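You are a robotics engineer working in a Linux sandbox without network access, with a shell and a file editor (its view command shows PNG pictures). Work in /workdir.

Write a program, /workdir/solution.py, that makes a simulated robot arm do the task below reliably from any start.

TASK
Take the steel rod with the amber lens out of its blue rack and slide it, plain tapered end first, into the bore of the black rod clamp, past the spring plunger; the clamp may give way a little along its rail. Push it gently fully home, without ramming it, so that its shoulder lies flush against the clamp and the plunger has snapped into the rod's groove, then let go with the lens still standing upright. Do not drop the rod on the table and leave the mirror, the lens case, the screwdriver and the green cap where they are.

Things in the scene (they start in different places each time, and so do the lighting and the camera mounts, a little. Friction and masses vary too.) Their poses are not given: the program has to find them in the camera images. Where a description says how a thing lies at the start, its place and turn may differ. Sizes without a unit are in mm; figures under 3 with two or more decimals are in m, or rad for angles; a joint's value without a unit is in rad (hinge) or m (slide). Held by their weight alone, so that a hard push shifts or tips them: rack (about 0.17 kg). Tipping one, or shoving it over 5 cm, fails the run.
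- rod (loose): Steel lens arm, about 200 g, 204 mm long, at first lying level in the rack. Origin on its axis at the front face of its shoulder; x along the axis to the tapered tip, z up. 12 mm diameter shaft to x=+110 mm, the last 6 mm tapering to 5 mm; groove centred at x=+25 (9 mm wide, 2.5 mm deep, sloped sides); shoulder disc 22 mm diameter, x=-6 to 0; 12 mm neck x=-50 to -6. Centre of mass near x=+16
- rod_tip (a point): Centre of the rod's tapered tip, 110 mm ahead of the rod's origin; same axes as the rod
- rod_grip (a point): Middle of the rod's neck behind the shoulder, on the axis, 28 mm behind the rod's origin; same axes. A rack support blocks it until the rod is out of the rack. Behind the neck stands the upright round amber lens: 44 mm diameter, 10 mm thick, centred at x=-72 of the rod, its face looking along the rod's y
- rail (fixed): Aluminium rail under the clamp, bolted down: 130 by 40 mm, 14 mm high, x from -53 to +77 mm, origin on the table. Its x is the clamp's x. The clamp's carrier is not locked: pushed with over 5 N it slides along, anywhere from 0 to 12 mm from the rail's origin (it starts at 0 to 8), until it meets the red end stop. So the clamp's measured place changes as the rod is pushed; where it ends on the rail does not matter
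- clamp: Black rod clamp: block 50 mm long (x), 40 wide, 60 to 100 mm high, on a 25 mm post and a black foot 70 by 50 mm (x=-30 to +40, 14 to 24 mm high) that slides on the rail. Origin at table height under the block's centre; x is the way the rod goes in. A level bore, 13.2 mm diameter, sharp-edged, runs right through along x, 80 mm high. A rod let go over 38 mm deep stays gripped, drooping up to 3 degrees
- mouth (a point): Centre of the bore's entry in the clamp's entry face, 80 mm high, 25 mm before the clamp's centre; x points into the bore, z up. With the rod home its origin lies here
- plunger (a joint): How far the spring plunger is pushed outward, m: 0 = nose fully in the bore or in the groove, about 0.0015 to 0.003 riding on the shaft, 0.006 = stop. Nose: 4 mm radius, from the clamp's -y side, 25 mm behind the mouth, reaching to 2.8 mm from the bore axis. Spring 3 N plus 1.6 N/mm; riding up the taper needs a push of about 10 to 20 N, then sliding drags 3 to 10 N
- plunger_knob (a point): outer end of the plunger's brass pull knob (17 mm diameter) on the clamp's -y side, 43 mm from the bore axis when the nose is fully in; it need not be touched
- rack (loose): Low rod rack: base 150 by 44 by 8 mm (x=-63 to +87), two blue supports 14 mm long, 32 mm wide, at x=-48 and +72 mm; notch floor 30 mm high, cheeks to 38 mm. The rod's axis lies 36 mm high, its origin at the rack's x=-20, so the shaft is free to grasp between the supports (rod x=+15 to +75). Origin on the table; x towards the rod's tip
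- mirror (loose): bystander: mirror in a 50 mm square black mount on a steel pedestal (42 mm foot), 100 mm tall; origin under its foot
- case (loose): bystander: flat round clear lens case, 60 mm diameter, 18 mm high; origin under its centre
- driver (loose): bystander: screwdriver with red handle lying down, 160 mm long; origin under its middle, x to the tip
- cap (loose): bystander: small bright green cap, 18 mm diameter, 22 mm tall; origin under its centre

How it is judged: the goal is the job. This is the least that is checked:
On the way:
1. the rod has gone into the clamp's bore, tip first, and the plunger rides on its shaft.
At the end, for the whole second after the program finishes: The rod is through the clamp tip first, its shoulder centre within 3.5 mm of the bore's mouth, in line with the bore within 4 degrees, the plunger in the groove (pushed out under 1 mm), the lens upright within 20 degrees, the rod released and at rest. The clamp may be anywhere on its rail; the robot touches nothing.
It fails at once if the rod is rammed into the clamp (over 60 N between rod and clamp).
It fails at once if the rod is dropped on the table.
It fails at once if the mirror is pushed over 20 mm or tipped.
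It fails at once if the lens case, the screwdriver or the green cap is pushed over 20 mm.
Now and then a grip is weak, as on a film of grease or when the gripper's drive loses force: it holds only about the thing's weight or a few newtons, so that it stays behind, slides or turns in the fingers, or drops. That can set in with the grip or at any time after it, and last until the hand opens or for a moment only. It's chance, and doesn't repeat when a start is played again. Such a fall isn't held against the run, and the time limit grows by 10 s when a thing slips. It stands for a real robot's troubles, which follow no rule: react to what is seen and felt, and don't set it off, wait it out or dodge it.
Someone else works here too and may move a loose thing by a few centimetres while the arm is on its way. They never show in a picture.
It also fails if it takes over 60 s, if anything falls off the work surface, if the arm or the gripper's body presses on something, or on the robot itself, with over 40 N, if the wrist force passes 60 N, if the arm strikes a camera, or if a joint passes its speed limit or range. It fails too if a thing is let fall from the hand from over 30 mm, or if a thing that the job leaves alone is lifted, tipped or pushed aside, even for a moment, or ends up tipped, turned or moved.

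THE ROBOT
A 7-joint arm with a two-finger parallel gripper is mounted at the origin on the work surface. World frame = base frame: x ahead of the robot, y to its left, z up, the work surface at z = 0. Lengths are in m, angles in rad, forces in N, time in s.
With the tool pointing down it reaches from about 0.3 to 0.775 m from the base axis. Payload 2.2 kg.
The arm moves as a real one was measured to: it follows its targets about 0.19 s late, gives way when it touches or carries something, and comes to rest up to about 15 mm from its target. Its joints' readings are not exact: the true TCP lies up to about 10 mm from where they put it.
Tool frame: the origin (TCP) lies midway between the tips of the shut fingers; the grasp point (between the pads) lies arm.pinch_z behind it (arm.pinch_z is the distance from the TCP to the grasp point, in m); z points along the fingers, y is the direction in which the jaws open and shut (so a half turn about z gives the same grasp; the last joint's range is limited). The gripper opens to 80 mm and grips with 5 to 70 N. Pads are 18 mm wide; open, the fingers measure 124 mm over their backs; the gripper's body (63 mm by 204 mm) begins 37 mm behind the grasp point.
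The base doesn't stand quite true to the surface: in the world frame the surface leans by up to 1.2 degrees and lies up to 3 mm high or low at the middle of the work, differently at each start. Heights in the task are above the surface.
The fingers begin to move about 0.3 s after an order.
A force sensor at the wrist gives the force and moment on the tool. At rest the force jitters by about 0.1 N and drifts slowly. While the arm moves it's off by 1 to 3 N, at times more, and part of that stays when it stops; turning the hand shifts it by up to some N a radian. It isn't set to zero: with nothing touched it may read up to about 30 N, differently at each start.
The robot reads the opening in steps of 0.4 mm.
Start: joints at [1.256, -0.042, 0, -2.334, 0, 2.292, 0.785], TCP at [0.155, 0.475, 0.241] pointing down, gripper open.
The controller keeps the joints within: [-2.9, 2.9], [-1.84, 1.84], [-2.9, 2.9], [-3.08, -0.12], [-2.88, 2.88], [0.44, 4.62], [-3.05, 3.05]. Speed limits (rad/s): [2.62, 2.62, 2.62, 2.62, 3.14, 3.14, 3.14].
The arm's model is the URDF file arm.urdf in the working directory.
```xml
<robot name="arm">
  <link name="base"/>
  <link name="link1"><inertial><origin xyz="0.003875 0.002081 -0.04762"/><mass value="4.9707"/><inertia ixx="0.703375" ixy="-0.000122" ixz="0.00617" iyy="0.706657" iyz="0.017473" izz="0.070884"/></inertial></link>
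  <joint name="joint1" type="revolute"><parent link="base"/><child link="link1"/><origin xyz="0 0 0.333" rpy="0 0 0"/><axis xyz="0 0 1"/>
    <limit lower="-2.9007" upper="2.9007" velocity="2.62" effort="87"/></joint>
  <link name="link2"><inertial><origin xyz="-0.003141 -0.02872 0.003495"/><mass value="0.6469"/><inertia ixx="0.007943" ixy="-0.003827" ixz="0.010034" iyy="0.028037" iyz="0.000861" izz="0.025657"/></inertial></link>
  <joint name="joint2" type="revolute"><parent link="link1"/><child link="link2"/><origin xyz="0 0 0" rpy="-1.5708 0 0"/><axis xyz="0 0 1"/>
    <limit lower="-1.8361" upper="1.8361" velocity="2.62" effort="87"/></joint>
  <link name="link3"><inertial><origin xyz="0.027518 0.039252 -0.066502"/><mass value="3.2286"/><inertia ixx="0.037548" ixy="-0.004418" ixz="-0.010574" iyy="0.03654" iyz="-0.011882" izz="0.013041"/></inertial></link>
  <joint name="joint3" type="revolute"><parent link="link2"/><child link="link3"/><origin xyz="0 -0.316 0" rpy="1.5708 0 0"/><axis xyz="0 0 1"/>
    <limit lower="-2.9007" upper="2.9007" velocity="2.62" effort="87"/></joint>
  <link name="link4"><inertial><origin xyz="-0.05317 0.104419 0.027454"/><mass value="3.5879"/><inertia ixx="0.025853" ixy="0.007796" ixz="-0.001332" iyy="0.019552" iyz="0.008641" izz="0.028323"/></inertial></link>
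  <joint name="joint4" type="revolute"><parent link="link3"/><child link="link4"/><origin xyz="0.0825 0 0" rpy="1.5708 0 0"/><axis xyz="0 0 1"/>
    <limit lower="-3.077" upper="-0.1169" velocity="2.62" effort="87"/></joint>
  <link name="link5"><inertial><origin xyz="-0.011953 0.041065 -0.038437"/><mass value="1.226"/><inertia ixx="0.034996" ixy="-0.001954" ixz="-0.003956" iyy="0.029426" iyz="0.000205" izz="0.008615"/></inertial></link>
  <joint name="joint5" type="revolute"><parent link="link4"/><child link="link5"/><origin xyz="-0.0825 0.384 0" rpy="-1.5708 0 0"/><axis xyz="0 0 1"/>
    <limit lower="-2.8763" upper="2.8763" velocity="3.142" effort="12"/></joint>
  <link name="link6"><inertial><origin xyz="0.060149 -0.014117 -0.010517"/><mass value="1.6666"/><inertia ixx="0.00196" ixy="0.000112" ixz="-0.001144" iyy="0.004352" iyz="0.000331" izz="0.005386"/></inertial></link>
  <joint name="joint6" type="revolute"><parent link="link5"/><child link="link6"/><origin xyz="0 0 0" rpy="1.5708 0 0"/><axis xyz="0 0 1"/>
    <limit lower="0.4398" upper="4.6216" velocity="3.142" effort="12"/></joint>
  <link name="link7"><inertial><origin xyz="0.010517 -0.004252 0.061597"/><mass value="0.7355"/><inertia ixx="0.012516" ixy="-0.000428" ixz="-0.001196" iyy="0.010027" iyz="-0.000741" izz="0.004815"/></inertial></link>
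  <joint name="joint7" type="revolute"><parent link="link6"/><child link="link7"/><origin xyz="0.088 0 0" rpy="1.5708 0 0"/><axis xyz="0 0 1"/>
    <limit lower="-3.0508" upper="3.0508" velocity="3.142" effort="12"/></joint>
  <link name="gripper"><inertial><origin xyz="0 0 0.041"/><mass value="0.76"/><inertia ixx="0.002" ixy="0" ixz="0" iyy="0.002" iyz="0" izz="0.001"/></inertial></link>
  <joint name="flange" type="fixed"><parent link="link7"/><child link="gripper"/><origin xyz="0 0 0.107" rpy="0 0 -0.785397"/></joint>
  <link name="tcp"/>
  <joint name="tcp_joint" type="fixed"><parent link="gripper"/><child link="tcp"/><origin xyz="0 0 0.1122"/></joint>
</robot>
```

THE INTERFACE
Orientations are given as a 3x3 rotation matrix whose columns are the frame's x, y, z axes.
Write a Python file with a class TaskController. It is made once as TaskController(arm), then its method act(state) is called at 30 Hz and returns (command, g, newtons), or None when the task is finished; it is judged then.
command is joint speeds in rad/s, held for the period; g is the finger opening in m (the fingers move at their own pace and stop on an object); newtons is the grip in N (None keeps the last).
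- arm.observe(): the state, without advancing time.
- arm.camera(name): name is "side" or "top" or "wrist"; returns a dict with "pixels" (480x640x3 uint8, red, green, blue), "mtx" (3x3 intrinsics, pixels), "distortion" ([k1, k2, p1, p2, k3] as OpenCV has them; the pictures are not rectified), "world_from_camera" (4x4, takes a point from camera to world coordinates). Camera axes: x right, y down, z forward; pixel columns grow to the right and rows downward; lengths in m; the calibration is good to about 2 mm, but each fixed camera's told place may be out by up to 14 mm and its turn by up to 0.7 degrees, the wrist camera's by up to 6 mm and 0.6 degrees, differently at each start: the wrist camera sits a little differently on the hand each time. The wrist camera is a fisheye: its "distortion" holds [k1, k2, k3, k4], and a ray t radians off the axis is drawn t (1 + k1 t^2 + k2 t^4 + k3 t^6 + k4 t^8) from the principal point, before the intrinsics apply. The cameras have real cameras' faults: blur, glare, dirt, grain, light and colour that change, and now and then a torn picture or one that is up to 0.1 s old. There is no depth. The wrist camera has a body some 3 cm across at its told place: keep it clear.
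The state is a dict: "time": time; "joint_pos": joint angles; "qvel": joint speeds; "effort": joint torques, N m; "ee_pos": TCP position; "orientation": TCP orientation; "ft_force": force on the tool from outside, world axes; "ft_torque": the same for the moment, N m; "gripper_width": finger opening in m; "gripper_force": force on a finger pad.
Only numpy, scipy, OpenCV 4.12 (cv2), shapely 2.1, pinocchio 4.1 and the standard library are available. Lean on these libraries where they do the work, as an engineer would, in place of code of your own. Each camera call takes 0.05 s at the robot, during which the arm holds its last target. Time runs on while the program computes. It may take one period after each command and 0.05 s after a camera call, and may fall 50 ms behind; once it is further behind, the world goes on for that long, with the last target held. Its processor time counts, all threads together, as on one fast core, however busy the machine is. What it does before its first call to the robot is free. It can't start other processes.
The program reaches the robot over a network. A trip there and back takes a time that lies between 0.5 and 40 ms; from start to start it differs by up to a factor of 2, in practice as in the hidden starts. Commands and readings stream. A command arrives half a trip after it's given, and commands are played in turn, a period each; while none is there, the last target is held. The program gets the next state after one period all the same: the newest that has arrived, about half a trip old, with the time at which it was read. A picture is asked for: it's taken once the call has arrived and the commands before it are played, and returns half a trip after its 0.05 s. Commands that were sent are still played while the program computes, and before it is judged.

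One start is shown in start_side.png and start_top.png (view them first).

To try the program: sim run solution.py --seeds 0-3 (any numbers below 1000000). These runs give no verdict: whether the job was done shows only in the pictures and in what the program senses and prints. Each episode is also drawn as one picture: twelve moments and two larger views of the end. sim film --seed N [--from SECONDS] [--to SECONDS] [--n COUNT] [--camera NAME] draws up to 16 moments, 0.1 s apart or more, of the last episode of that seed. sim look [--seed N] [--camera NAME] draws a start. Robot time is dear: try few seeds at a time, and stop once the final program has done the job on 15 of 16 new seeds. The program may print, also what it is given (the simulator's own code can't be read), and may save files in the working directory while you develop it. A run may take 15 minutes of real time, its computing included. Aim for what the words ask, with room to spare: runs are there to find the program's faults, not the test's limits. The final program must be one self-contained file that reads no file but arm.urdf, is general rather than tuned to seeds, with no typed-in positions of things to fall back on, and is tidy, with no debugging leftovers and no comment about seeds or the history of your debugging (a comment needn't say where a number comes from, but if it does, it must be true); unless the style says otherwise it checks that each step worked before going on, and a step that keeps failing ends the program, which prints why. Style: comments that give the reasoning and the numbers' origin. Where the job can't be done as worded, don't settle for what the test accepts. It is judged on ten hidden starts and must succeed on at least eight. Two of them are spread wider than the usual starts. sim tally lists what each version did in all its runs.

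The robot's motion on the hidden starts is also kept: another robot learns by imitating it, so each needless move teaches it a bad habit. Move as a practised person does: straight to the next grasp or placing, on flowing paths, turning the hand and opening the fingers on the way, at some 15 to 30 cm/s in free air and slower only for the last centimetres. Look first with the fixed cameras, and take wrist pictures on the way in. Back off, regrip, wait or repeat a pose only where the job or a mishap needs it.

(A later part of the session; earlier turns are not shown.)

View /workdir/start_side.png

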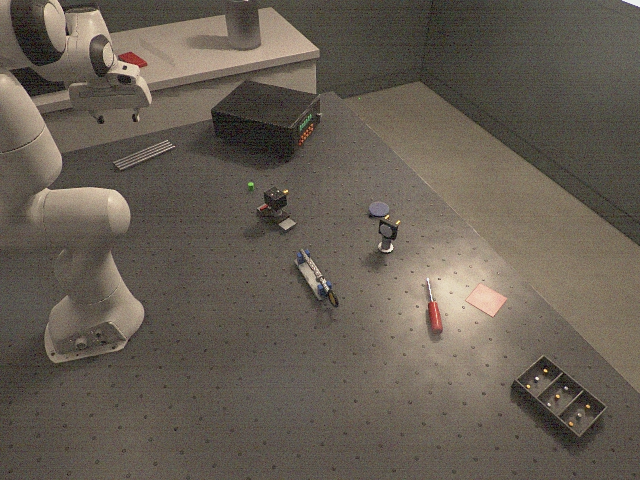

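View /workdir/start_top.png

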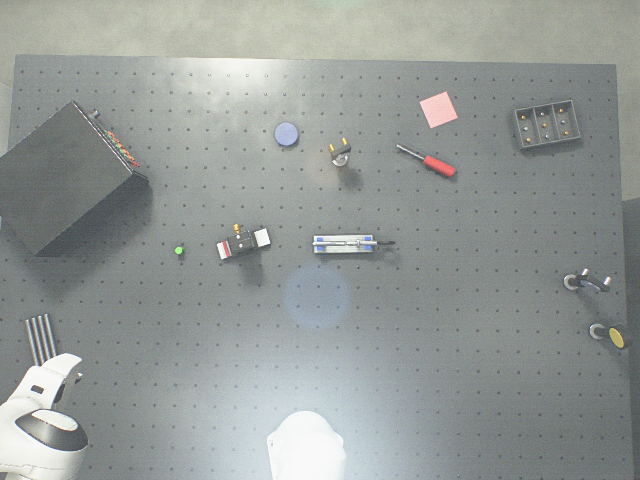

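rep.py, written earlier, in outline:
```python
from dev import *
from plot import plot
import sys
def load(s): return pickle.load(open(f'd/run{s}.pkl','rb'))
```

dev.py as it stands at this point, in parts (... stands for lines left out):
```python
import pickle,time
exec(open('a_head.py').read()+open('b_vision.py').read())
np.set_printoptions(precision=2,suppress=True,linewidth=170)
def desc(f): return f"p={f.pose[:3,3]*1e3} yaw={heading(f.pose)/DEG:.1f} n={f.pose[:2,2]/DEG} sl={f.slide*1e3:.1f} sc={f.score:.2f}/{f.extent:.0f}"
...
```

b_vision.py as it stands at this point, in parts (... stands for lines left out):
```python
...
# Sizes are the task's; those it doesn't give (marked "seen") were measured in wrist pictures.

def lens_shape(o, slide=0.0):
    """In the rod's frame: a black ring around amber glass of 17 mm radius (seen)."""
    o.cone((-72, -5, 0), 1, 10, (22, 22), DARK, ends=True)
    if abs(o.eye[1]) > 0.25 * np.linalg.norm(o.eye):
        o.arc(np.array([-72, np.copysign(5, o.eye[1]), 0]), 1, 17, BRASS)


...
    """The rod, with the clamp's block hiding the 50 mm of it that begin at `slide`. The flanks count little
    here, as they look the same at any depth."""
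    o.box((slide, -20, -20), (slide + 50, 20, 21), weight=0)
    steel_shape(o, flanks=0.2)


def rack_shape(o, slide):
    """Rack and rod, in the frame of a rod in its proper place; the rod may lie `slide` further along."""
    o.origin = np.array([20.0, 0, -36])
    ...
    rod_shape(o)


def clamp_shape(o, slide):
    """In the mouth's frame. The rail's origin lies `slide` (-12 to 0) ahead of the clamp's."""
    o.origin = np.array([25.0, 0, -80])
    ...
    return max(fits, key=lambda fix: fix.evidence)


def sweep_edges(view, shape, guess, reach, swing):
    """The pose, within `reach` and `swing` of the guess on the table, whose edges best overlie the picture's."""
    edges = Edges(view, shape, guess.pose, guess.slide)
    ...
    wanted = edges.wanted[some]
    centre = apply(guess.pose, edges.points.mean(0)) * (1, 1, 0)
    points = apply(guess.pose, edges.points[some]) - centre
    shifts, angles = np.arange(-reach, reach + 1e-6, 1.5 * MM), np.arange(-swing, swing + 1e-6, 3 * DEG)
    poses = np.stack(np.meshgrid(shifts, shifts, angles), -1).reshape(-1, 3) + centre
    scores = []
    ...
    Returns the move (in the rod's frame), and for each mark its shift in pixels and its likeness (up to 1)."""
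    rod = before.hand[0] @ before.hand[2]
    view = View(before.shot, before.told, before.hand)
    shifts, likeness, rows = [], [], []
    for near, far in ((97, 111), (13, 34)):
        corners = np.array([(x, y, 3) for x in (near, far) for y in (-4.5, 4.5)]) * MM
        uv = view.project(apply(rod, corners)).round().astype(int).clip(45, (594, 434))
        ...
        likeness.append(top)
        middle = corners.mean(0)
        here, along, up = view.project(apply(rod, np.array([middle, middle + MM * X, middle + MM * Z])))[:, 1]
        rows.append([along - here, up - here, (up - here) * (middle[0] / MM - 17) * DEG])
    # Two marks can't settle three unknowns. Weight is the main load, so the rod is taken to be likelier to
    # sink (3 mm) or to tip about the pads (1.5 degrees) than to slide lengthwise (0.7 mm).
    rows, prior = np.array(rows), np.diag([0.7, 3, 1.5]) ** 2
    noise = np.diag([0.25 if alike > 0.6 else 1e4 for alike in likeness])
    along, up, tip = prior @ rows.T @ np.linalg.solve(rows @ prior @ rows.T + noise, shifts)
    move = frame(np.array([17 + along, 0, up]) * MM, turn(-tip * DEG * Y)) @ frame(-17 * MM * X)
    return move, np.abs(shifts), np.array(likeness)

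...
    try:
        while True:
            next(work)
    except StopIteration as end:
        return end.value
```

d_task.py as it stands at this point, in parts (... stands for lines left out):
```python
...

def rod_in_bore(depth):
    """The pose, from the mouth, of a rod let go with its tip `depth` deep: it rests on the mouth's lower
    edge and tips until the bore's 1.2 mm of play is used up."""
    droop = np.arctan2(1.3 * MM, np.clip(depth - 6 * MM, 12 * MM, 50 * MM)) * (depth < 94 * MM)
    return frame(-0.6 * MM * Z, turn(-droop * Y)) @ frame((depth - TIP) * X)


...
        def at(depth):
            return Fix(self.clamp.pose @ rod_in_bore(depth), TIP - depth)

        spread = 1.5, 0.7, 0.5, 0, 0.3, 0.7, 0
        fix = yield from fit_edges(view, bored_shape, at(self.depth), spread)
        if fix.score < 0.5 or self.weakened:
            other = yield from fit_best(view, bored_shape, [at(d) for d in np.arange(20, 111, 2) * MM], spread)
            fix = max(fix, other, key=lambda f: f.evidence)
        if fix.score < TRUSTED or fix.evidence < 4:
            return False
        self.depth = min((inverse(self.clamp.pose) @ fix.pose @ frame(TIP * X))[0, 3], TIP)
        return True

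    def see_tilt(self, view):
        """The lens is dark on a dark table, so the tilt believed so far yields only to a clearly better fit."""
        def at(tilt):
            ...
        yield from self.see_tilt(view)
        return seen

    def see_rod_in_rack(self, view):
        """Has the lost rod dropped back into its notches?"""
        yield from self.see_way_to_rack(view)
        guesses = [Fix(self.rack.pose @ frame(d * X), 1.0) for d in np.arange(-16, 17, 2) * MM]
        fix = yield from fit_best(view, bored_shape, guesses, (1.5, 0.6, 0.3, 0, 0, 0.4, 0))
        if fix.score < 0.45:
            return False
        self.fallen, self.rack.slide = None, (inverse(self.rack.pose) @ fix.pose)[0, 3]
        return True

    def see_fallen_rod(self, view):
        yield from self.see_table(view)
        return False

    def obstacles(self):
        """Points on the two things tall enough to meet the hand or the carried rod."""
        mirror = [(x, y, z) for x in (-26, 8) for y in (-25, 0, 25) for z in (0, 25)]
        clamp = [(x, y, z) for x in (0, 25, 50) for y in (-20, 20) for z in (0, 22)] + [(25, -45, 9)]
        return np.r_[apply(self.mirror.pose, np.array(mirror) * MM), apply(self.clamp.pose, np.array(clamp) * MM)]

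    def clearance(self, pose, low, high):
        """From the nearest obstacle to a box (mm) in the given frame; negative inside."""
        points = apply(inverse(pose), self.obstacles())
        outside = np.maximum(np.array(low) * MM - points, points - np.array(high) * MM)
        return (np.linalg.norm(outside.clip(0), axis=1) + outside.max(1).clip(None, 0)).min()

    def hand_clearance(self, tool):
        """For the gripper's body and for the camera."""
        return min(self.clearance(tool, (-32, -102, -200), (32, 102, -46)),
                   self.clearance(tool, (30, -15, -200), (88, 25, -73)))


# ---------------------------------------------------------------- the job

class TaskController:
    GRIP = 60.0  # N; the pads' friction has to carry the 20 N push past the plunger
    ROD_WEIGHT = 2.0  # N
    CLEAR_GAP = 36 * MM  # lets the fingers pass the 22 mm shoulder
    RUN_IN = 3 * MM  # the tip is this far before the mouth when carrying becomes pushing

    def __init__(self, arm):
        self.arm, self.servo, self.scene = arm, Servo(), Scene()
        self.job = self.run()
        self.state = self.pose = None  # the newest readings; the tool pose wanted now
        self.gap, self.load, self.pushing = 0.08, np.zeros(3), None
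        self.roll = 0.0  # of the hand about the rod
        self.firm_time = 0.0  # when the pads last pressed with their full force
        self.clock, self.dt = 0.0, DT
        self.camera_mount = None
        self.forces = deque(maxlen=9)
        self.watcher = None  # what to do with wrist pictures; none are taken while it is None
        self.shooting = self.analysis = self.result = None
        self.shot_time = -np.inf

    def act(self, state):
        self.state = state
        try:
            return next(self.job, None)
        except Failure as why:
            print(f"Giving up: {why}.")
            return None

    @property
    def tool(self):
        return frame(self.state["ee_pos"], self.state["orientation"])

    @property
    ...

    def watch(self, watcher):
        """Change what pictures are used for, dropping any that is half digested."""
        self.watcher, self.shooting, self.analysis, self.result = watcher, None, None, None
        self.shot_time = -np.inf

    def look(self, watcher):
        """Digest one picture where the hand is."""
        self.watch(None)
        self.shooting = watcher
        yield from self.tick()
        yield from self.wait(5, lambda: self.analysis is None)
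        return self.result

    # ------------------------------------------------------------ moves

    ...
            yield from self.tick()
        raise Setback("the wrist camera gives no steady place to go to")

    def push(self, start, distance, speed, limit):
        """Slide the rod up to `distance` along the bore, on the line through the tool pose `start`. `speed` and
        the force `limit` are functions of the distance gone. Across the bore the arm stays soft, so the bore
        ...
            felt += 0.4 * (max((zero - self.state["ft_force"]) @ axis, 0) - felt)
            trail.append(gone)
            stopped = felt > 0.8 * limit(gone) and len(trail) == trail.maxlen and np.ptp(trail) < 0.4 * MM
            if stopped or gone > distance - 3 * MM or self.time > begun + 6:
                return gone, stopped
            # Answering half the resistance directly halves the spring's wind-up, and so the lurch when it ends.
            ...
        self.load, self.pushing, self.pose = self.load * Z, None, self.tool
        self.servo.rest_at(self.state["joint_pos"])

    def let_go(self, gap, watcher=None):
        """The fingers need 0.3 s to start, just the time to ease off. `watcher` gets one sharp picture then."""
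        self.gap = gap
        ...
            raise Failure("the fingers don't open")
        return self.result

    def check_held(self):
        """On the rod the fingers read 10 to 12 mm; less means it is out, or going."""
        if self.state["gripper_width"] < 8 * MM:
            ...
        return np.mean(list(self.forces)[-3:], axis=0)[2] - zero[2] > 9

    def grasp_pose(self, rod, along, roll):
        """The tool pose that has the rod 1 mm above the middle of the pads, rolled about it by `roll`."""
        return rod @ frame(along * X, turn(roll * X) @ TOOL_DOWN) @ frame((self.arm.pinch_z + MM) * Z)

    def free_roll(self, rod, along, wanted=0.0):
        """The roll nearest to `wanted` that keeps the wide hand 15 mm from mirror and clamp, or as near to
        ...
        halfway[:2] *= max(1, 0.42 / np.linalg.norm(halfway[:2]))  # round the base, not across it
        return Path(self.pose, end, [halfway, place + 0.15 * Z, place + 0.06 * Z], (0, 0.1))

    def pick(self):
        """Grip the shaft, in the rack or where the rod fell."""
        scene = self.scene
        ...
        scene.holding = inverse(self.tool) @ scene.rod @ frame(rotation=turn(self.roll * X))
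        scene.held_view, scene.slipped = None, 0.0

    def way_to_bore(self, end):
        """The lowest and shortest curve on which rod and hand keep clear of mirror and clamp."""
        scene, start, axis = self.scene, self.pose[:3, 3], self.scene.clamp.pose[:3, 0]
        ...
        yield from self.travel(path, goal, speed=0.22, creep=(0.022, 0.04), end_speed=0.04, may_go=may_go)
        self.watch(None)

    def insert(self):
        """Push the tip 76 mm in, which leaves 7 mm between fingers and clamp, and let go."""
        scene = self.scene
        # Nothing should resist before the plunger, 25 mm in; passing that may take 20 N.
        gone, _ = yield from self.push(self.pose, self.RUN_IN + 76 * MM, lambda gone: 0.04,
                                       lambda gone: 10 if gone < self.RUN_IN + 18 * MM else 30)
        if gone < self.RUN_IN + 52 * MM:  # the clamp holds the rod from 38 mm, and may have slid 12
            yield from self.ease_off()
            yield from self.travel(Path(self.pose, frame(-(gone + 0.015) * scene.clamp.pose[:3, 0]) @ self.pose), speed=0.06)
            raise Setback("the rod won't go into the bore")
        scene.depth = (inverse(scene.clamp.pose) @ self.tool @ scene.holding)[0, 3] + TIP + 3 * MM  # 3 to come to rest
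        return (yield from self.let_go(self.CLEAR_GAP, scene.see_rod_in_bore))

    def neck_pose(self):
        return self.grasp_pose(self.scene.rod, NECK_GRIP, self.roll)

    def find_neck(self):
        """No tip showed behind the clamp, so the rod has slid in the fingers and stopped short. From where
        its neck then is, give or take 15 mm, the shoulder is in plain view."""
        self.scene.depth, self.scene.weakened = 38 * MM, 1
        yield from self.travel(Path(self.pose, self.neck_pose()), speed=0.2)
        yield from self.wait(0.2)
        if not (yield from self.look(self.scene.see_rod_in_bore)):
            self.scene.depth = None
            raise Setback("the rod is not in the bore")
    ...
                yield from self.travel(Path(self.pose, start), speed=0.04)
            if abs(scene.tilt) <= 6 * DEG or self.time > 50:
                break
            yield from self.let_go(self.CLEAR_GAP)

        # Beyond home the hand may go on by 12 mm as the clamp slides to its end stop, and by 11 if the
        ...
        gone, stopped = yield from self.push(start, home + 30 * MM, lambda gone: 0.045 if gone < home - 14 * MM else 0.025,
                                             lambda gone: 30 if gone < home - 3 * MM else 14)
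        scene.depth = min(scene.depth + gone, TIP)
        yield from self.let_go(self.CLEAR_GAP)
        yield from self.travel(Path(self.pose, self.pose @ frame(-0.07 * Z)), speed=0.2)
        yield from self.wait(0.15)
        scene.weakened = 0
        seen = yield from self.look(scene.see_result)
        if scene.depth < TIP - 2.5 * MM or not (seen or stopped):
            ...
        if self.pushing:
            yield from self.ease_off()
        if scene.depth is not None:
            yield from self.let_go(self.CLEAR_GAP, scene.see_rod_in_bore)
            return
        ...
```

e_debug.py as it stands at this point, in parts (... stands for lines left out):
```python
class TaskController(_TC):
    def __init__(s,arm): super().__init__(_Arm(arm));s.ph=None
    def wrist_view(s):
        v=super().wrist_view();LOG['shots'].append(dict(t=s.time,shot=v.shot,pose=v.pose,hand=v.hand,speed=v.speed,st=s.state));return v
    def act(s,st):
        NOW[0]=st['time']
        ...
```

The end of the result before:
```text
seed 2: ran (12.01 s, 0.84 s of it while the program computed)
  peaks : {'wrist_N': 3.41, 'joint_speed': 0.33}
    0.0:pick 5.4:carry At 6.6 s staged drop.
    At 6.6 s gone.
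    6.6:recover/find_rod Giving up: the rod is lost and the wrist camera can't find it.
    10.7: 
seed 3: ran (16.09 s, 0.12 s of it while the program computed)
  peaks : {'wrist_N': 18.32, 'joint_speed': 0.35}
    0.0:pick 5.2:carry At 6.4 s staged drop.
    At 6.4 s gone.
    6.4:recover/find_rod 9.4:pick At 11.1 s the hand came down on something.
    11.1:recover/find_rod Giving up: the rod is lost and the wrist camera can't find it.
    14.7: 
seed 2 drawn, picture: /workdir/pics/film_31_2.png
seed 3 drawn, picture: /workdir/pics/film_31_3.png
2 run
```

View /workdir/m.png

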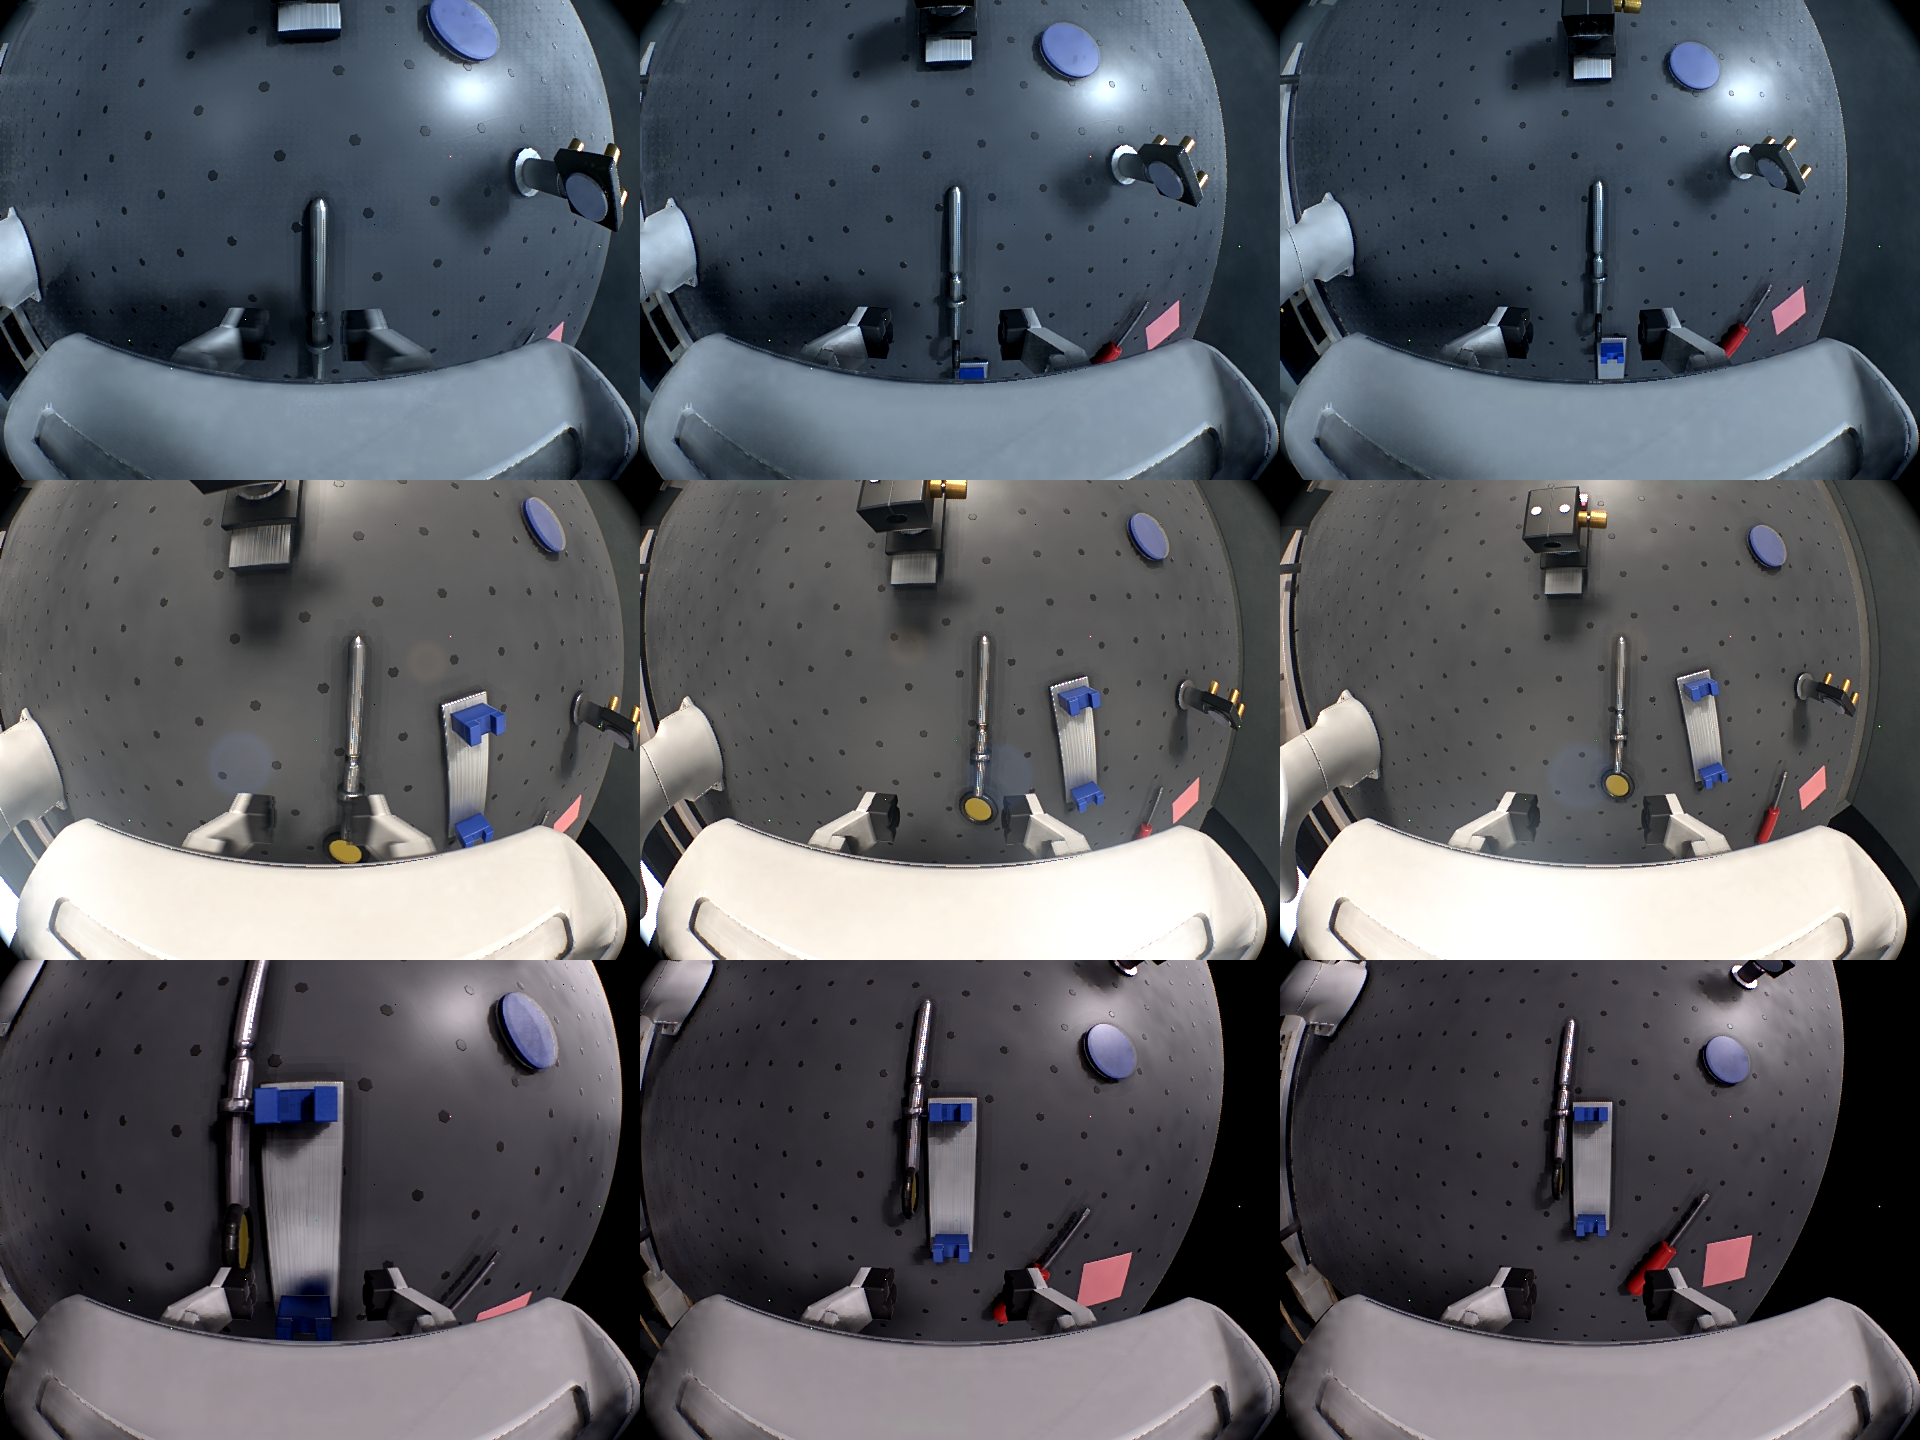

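```bash
cd /workdir; python - <<'E'
s=open('b_vision.py').read()
s=s.replace('''    """In the rod's frame: a black ring around amber glass of 17 mm radius (seen)."""
    o.cone((-72, -5, 0), 1, 10, (22, 22), DARK, ends=True)
''','''    """In the rod's frame: a black ring 8 mm wide around amber glass of 17 mm radius (both seen)."""
    o.cone((-52, 0, 0), 0, 46, (6, 6), weight=0)
    o.cone((-72, -4, 0), 1, 8, (22, 22), DARK, ends=True)
''').replace("np.copysign(5, o.eye[1])","np.copysign(4, o.eye[1])")
s=s.replace("    steel_shape(o, flanks=0.2)","    steel_shape(o, flanks=0.04)")
s=s.replace('''def sweep_edges(view, shape, guess, reach, swing):''','''def sweep_edges(view, shape, guess, reach, swing, step=1.5 * MM):''').replace("reach + 1e-6, 1.5 * MM)","reach + 1e-6, step)")
s=s.replace('''    shifts, likeness, rows = [], [], []
''','''    pads = inverse(before.hand[2])[0, 3]
    shifts, likeness, rows = [], [], []
''').replace("(middle[0] / MM - 17) * DEG","(middle[0] - pads) / MM * DEG").replace("frame(np.array([17 + along, 0, up]) * MM, turn(-tip * DEG * Y)) @ frame(-17 * MM * X)","frame((pads + along * MM, 0, up * MM), turn(-tip * DEG * Y)) @ frame(-pads * X)")
open('b_vision.py','w').write(s)

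s=open('d_task.py').read()
s=s.replace('''    edge and tips until the bore's 1.2 mm of play is used up."""
    droop = np.arctan2(1.3 * MM, np.clip(depth - 6 * MM, 12 * MM, 50 * MM)) * (depth < 94 * MM)
''','''    edge and tips until the bore's play is used up (1.2 mm, and some give), unless its centre of mass is inside."""
    droop = np.arctan2(1.7 * MM, np.clip(depth - 6 * MM, 8 * MM, 50 * MM)) * (depth < 94 * MM)
''')
a=s.index("        spread = 1.5, 0.7, 0.5, 0, 0.3, 0.7, 0");b=s.index("    def see_tilt")
s=s[:a]+'''        spread = 1.5, 0.7, 0.5, 0, 0.3, 0.7, 0
        fix = yield from fit_edges(view, bored_shape, at(self.depth), spread)
        if fix.score < 0.45 or fix.evidence < 3 or self.weakened:
            other = yield from fit_best(view, bored_shape, [at(d) for d in np.arange(15.5, 111, 1.5) * MM], spread)
            fix = max(fix, other, key=lambda f: f.evidence)
        if fix.score < TRUSTED or fix.evidence < 3:
            return False
        self.depth = min((inverse(self.clamp.pose) @ fix.pose @ frame(TIP * X))[0, 3], TIP)
        return True

'''+s[b:]
a=s.index("    def see_rod_in_rack");b=s.index("    def obstacles")
s=s[:a]+'''    def see_rod_in_rack(self, view):
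        """Has the lost rod dropped back into its notches? An empty front notch shows its blue floor."""
        self.rack.slide = 0.0
        yield from self.see_way_to_rack(view)
        notch = apply(self.rack.pose, np.array([(x, 0, 0) for x in (88, 92, 96)]) * MM)
        if not view.sees(notch).all() or lookup(view.colours["blue"], view.project(notch)[None]).mean() > 0.4:
            return False
        guesses = [Fix(self.rack.pose @ frame(d * X), 1.0) for d in np.arange(-14, 15, 2) * MM]  # no block near
        fix = yield from fit_best(view, bored_shape, guesses, (1.5, 0.6, 0.3, 0, 0, 0.4, 0))
        if fix.score < 0.45:
            return False
        self.fallen, self.rack.slide = None, (inverse(self.rack.pose) @ fix.pose)[0, 3]
        return True

    def ground(self, points):
        """Height of what lies beneath each point: table, rack, or the clamp's rail and foot."""
        rack = [(-43, 107, -22, 22, 8)] + [(x, x + 14, *rest) for x in (-35, 85)
                                            for rest in ((-16, 16, 30), (8, 16, 38), (-16, -8, 38))]
        height = np.zeros(points.shape[:-1])
        for fix, blocks in ((self.rack, rack), (self.clamp, [(-32, 98, -20, 20, 14), (-5, 65, -25, 25, 24)])):
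            x, y, _ = np.moveaxis(apply(inverse(fix.pose), points) / MM, -1, 0)
            for x0, x1, y0, y1, top in blocks:
                height = np.maximum(height, top * MM * ((x > x0) & (x < x1) & (y > y0) & (y < y1)))
        return height

    def resting(self, pose, tilt):
        """How a rod with that place, heading and lens tilt lies: with its centre of mass as low as it will go."""
        flat = self.standing(pose, 0.0)
        x = np.arange(-92.0, 105, 4)[:, None]
        ring = np.sqrt(np.maximum(22 ** 2 - (x + 72) ** 2, 0))
        round_ = np.where((x >= -6) & (x <= 0), 11, 6)
        around = np.arange(12) * np.pi / 6
        y, z = np.where(ring > 0, 5, round_) * np.cos(around), np.where(ring > 0, ring, round_) * np.sin(around)
        skin = np.stack([x + 0 * y, y, z], -1).reshape(-1, 3) @ turn(tilt * X).T * MM
        slopes = np.arange(-0.3, 0.3, 0.004)
        heights = (self.ground(apply(flat, skin)) - skin[:, 2] + slopes[:, None] * (skin[:, 0] - 16 * MM)).max(1)
        return flat @ frame((16 * MM, 0, heights.min()), turn(slopes[heights.argmin()] * Y)) @ frame(-16 * MM * X)

    def see_fallen_rod(self, view):
        """Search beneath the hand, at the heights of table and rack. A falling rod roughly keeps its heading."""
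        yield from self.see_table(view)
        beneath = view.hand[0] @ frame(rotation=TOOL_DOWN)
        best = Fix(frame())
        for height, pitch in ((13, 4), (26, -4), (40, 4)):
            rough = Fix(self.standing(beneath, height * MM) @ frame(rotation=turn(pitch * DEG * Y)))
            rough = yield from sweep_edges(view, steel_shape, rough, 0.11, 27 * DEG, 2.5 * MM)
            for tilt in np.array([0, -65, 65, 90]) * DEG:
                guesses = [Fix(self.resting(rough.pose @ frame(d * X), tilt) @ frame(rotation=turn(tilt * X)))
                           for d in np.arange(-12, 13, 4) * MM]
                fix = yield from fit_best(view, rod_shape, guesses, (3, 3, 1, 10, 0.5, 1.5, 0), keep=1)
                best = max(best, fix, key=lambda f: f.score * (f.extent > 60))
        return self.take_fallen(best)

    def see_way_to_fallen(self, view):
        yield from self.see_table(view)
        guess = Fix(self.fallen @ frame(rotation=turn(self.tilt * X)))
        self.take_fallen((yield from fit_edges(view, rod_shape, guess, (1, 1.5, 0.2, 1, 0.1, 0.7, 0))))

    def take_fallen(self, fix):
        if fix.score > 0.42:
            self.tilt = np.arctan(fix.pose[2, 1] / fix.pose[2, 2])
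            self.fallen = self.resting(fix.pose, self.tilt)
        return fix.score > 0.42

'''+s[b:]
s=s.replace('''        """Digest one picture where the hand is."""
        self.watch(None)
        self.shooting = watcher
        yield from self.tick()
        yield from self.wait(5, lambda: self.analysis is None)
        return self.result
''','''        """Digest one picture at once; for when the hand is at rest anyway."""
        self.watch(None)
        return finish(watcher(self.wrist_view()))
''')
import re
s=re.sub(r"\(yield from (self\.look\([\w.]+\))\)",r"\1",s).replace("yield from self.look","self.look")
s=s.replace('''        except StopIteration as end:
            self.analysis, self.result = None, end.value
''','''        except StopIteration:
            self.analysis = None
''').replace("self.analysis = self.result = None","self.analysis = None").replace("self.analysis, self.result = watcher, None, None, None\n        self.shot_time = -np.inf","self.analysis, self.shot_time = watcher, None, None, -np.inf")
a=s.index("    def let_go");b=s.index("    def check_held")
s=s[:a]+'''    def let_go(self, watcher=None):
        """The fingers need 0.3 s to start, just the time to ease off. `watcher` gets one sharp picture then."""
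        self.gap = self.CLEAR_GAP
        yield from self.ease_off()
        self.scene.holding, self.load = None, np.zeros(3)
        yield from self.tick()
        seen = watcher and self.look(watcher)
        yield from self.tick()
        yield from self.wait(1.5, lambda: self.state["gripper_width"] > 13 * MM and self.state["gripper_force"] < 3)
        if self.state["gripper_width"] <= 13 * MM:
            raise Failure("the fingers don't open")
        return seen

'''+s[b:]
s=s.replace("let_go(self.CLEAR_GAP, ","let_go(").replace("let_go(self.CLEAR_GAP)","let_go()")
a=s.index("    def pick(self");b=s.index("    def way_to_bore")
s=s[:a]+'''    def fallen_grasp(self):
        """Where to take a fallen rod: as near its centre of mass as the fingers find room beside it."""
        scene = self.scene
        fingers = np.array([(x, s * y, z) for x in (-12, 0, 12) for s in (-1, 1)
                            for y, z in ((10, 0), (20, 0), (29, 0), (40, -33))]) * MM
        options = []
        for along in (SHAFT_GRIP, 30 * MM, 42 * MM, 52 * MM):
            tool = self.grasp_pose(scene.rod, along, 0.0)
            points = apply(tool, fingers)
            room = (apply(inverse(scene.table), points)[:, 2] - scene.ground(points)).min()
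            options.append((min(room, scene.hand_clearance(tool) - 3 * MM, 0), -along))
        room, along = max(options)
        if room < -6 * MM:
            raise Failure("the rod has fallen where the hand can't reach it")
        return -along

    def pick(self):
        """Grip the shaft, in the rack or where the rod fell."""
        scene = self.scene
        racked = scene.fallen is None
        along, opening = (SHAFT_GRIP, 50 * MM) if racked else (self.fallen_grasp(), 26 * MM)
        self.roll = self.free_roll(scene.rod, along) if racked else 0.0
        zero = np.median(self.forces, axis=0)

        def goal():
            if racked and self.pose[2, 3] - scene.rod[2, 3] > 0.06:
                self.roll = self.free_roll(scene.rod, along)
            return self.grasp_pose(scene.rod, along, self.roll)

        def may_go(left):
            nonlocal zero
            if left > 0.07:
                zero = np.median(self.forces, axis=0)
            elif self.pressing(zero):
                raise Setback("the hand came down on something")
            if left < 0.2:  # the order to shut goes out early, as the fingers need 0.3 s to start
                arriving = np.linalg.norm(goal()[:3, 3] - self.pose[:3, 3]) < opening / 6
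                self.gap = min(self.gap, 0.0 if arriving else opening)
            return left > 0.05 or scene.rack_range < 0.27

        self.watch(scene.see_way_to_rack if racked else scene.see_way_to_fallen)
        yield from self.travel(self.way_down(goal()), goal, creep=(0.025, 0.06), may_go=may_go)
        yield from self.close()
        scene.holding = inverse(self.tool) @ scene.rod @ frame(rotation=turn(self.roll * X))
        scene.held_view, scene.slipped = None, 0.0

'''+s[b:]
s=s.replace('''        """The tool pose that has the rod 1 mm above the middle of the pads, rolled about it by `roll`."""
        return rod @ frame(along * X, turn(roll * X) @ TOOL_DOWN) @ frame((self.arm.pinch_z + MM) * Z)
''','''        """The tool pose that has the rod 1 mm above the middle of the pads, rolled about it by `roll`. For a
        rod on the table, the fingertips stop 3 mm above that."""
        on_axis = rod @ frame(along * X, turn(roll * X) @ TOOL_DOWN)
        return on_axis @ frame(min(self.arm.pinch_z + MM, (inverse(self.scene.table) @ on_axis)[2, 3] - 3 * MM) * Z)
''')
a=s.index("    def insert(self");b=s.index("    def neck_pose")
s=s[:a]+'''    def insert(self):
        """Push the rod in until 7 mm are left between fingers and clamp (76 mm deep with the usual grip), and
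        let go. Returns whether the tip is seen behind the clamp."""
        scene = self.scene
        depth = TIP - inverse(scene.holding)[0, 3] - 17 * MM

        def limit(gone):  # nothing should resist before the plunger, 25 mm in; passing that may take 20 N
            return 10 if gone < self.RUN_IN + 18 * MM else 30

        def too_weak(gone):  # a weak grip would leave the rod stuck at the plunger, too shallow to let go
            return gone < self.RUN_IN + 22 * MM and self.time - self.firm_time > 0.15

        gone, _ = yield from self.push(self.pose, self.RUN_IN + depth, lambda gone: 0.04 if gone < 0.04 else 0.055, limit, too_weak)
        if gone < min(self.RUN_IN + 52 * MM, depth - 3 * MM):  # the clamp holds the rod from 38 mm, and may slide 12
            yield from self.ease_off()
            out = frame(-(gone + 0.025) * scene.clamp.pose[:3, 0]) @ self.pose
            yield from self.travel(Path(self.pose, out), speed=0.08)
            raise Setback("the rod did not go into the bore")
        scene.depth = (inverse(scene.clamp.pose) @ self.tool @ scene.holding)[0, 3] + TIP + 3 * MM  # 3 to come to rest
        return (yield from self.let_go(scene.see_rod_in_bore))

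'''+s[b:]
s=s.replace("def push(self, start, distance, speed, limit):","def push(self, start, distance, speed, limit, give_up=lambda gone: False):").replace("3 * MM or self.time > begun + 6:","3 * MM or give_up(gone) or self.time > begun + 6:")
s=s.replace("self.scene.depth, self.scene.weakened = 38 * MM, 1","self.scene.depth, self.scene.weakened = 35 * MM, 1")
open('d_task.py','w').write(s)
s=open('e_debug.py').read()
s=s.replace("v=super().wrist_view();LOG['shots'].append(dict(","v=super().wrist_view();LOG['shots'].append(dict(scene={k:(dict(x.__dict__) if isinstance(x,Fix) else x) for k,x in s.scene.__dict__.items() if k!='held_view'},")
open('e_debug.py','w').write(s)
E
cat > t6.py <<'E'
from rep import *
def scene_at(L,i):
    S=Scene();S.table=[x for x in L['tables'] if x['i']<=i][-1]['guess'];S.table_seen=True
    S.rack=Fix(**[f for f in L['fits'] if f['shape']=='rack_shape' and f['i']<=i and f['fix']['score']>.45][-1]['fix'])
    S.clamp=Fix(**[f for f in L['fits'] if f['shape']=='clamp_shape' and f['i']<=i][-1]['fix']);S.mirror=Fix(frame());sh=L['shots'][i]
    return S,View(sh['shot'],sh['pose'],sh['hand'])
o=[]
for s in (1007,1002,1003):
    L=load(s);n=len(L['shots'])
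    for i in (n-3,n-1):
        S,v=scene_at(L,i);a=finish(S.see_rod_in_rack(v));t=time.process_time();v.pose=v.told;tf=S.take_fallen;B=[]
        S.take_fallen=lambda f:(B.append(f),tf(f))[1]
        r=finish(S.see_fallen_rod(v));print(s,a,r,desc(B[0]),S.tilt/DEG,time.process_time()-t);o.append(draw(v,[(rod_shape,B[0])],(320,600)))
L=load(1004)
for i in (27,28,29,30):
    S,v=scene_at(L,i);S.depth=.076 if i==27 else .035 if i<30 else .11;t=time.process_time();r=finish(S.see_result(v));print(i,r,S.depth,S.tilt/DEG,time.process_time()-t);o.append(draw(v,[(rod_shape,Fix(S.rod@frame(rotation=turn(S.tilt*X))))],(320,600)))
for s in (1,5,6,8,1002,1003,1004,1007):
    L=load(s);I=[i for i,x in enumerate(L['shots']) if x['hand'][2] is not None][0]
    r=[]
    for i in range(I-5,I): S,v=scene_at(L,i) if i>I-4 else (None,None);r.append(S and finish(S.see_rod_in_rack(v)))
    print(s,r)
sheet(o,5)
E
python t6.py
```

View /workdir/m.png

```text
1007 False False p=[ 519.35 -170.41   20.9 ] yaw=78.8 n=[-11.12   7.24] sl=0.0 sc=0.38/116 0.0 1.8473772920000002
1007 False False p=[ 516.89 -173.71   14.  ] yaw=76.1 n=[-40.97  11.85] sl=0.0 sc=0.35/106 0.0 1.6362148490000004
1002 False False p=[ 480.84 -107.13   16.11] yaw=77.7 n=[ 51.14 -11.14] sl=0.0 sc=0.34/139 0.0 1.6505885750000004
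1002 False False p=[ 486.9  -108.95   13.17] yaw=74.7 n=[ 45.87 -10.35] sl=0.0 sc=0.34/118 0.0 1.7839594769999998
1003 False False p=[ 585.7  -251.07   22.51] yaw=105.5 n=[-3.68  7.22] sl=0.0 sc=0.41/128 0.0 1.785053756
1003 False False p=[ 572.93 -212.37   18.14] yaw=106.9 n=[-1.35  6.14] sl=0.0 sc=0.36/104 0.0 1.7681373990000004
27 False 0.076 0.0 0.32973703400000076
28 False 0.035 0.0 0.31692308699999927
29 False 0.035 0.0 0.33156707899999915
30 True 0.11 1.1151477859518957 0.13585275700000032
1 [None, None, False, True, False]
5 [None, None, False, True, False]
6 [None, None, False, True, False]
8 [None, None, True, True, True]
1002 [None, None, False, False, False]
1003 [None, None, False, True, False]
1004 [None, None, False, True, False]
1007 [None, None, True, True, True]
```

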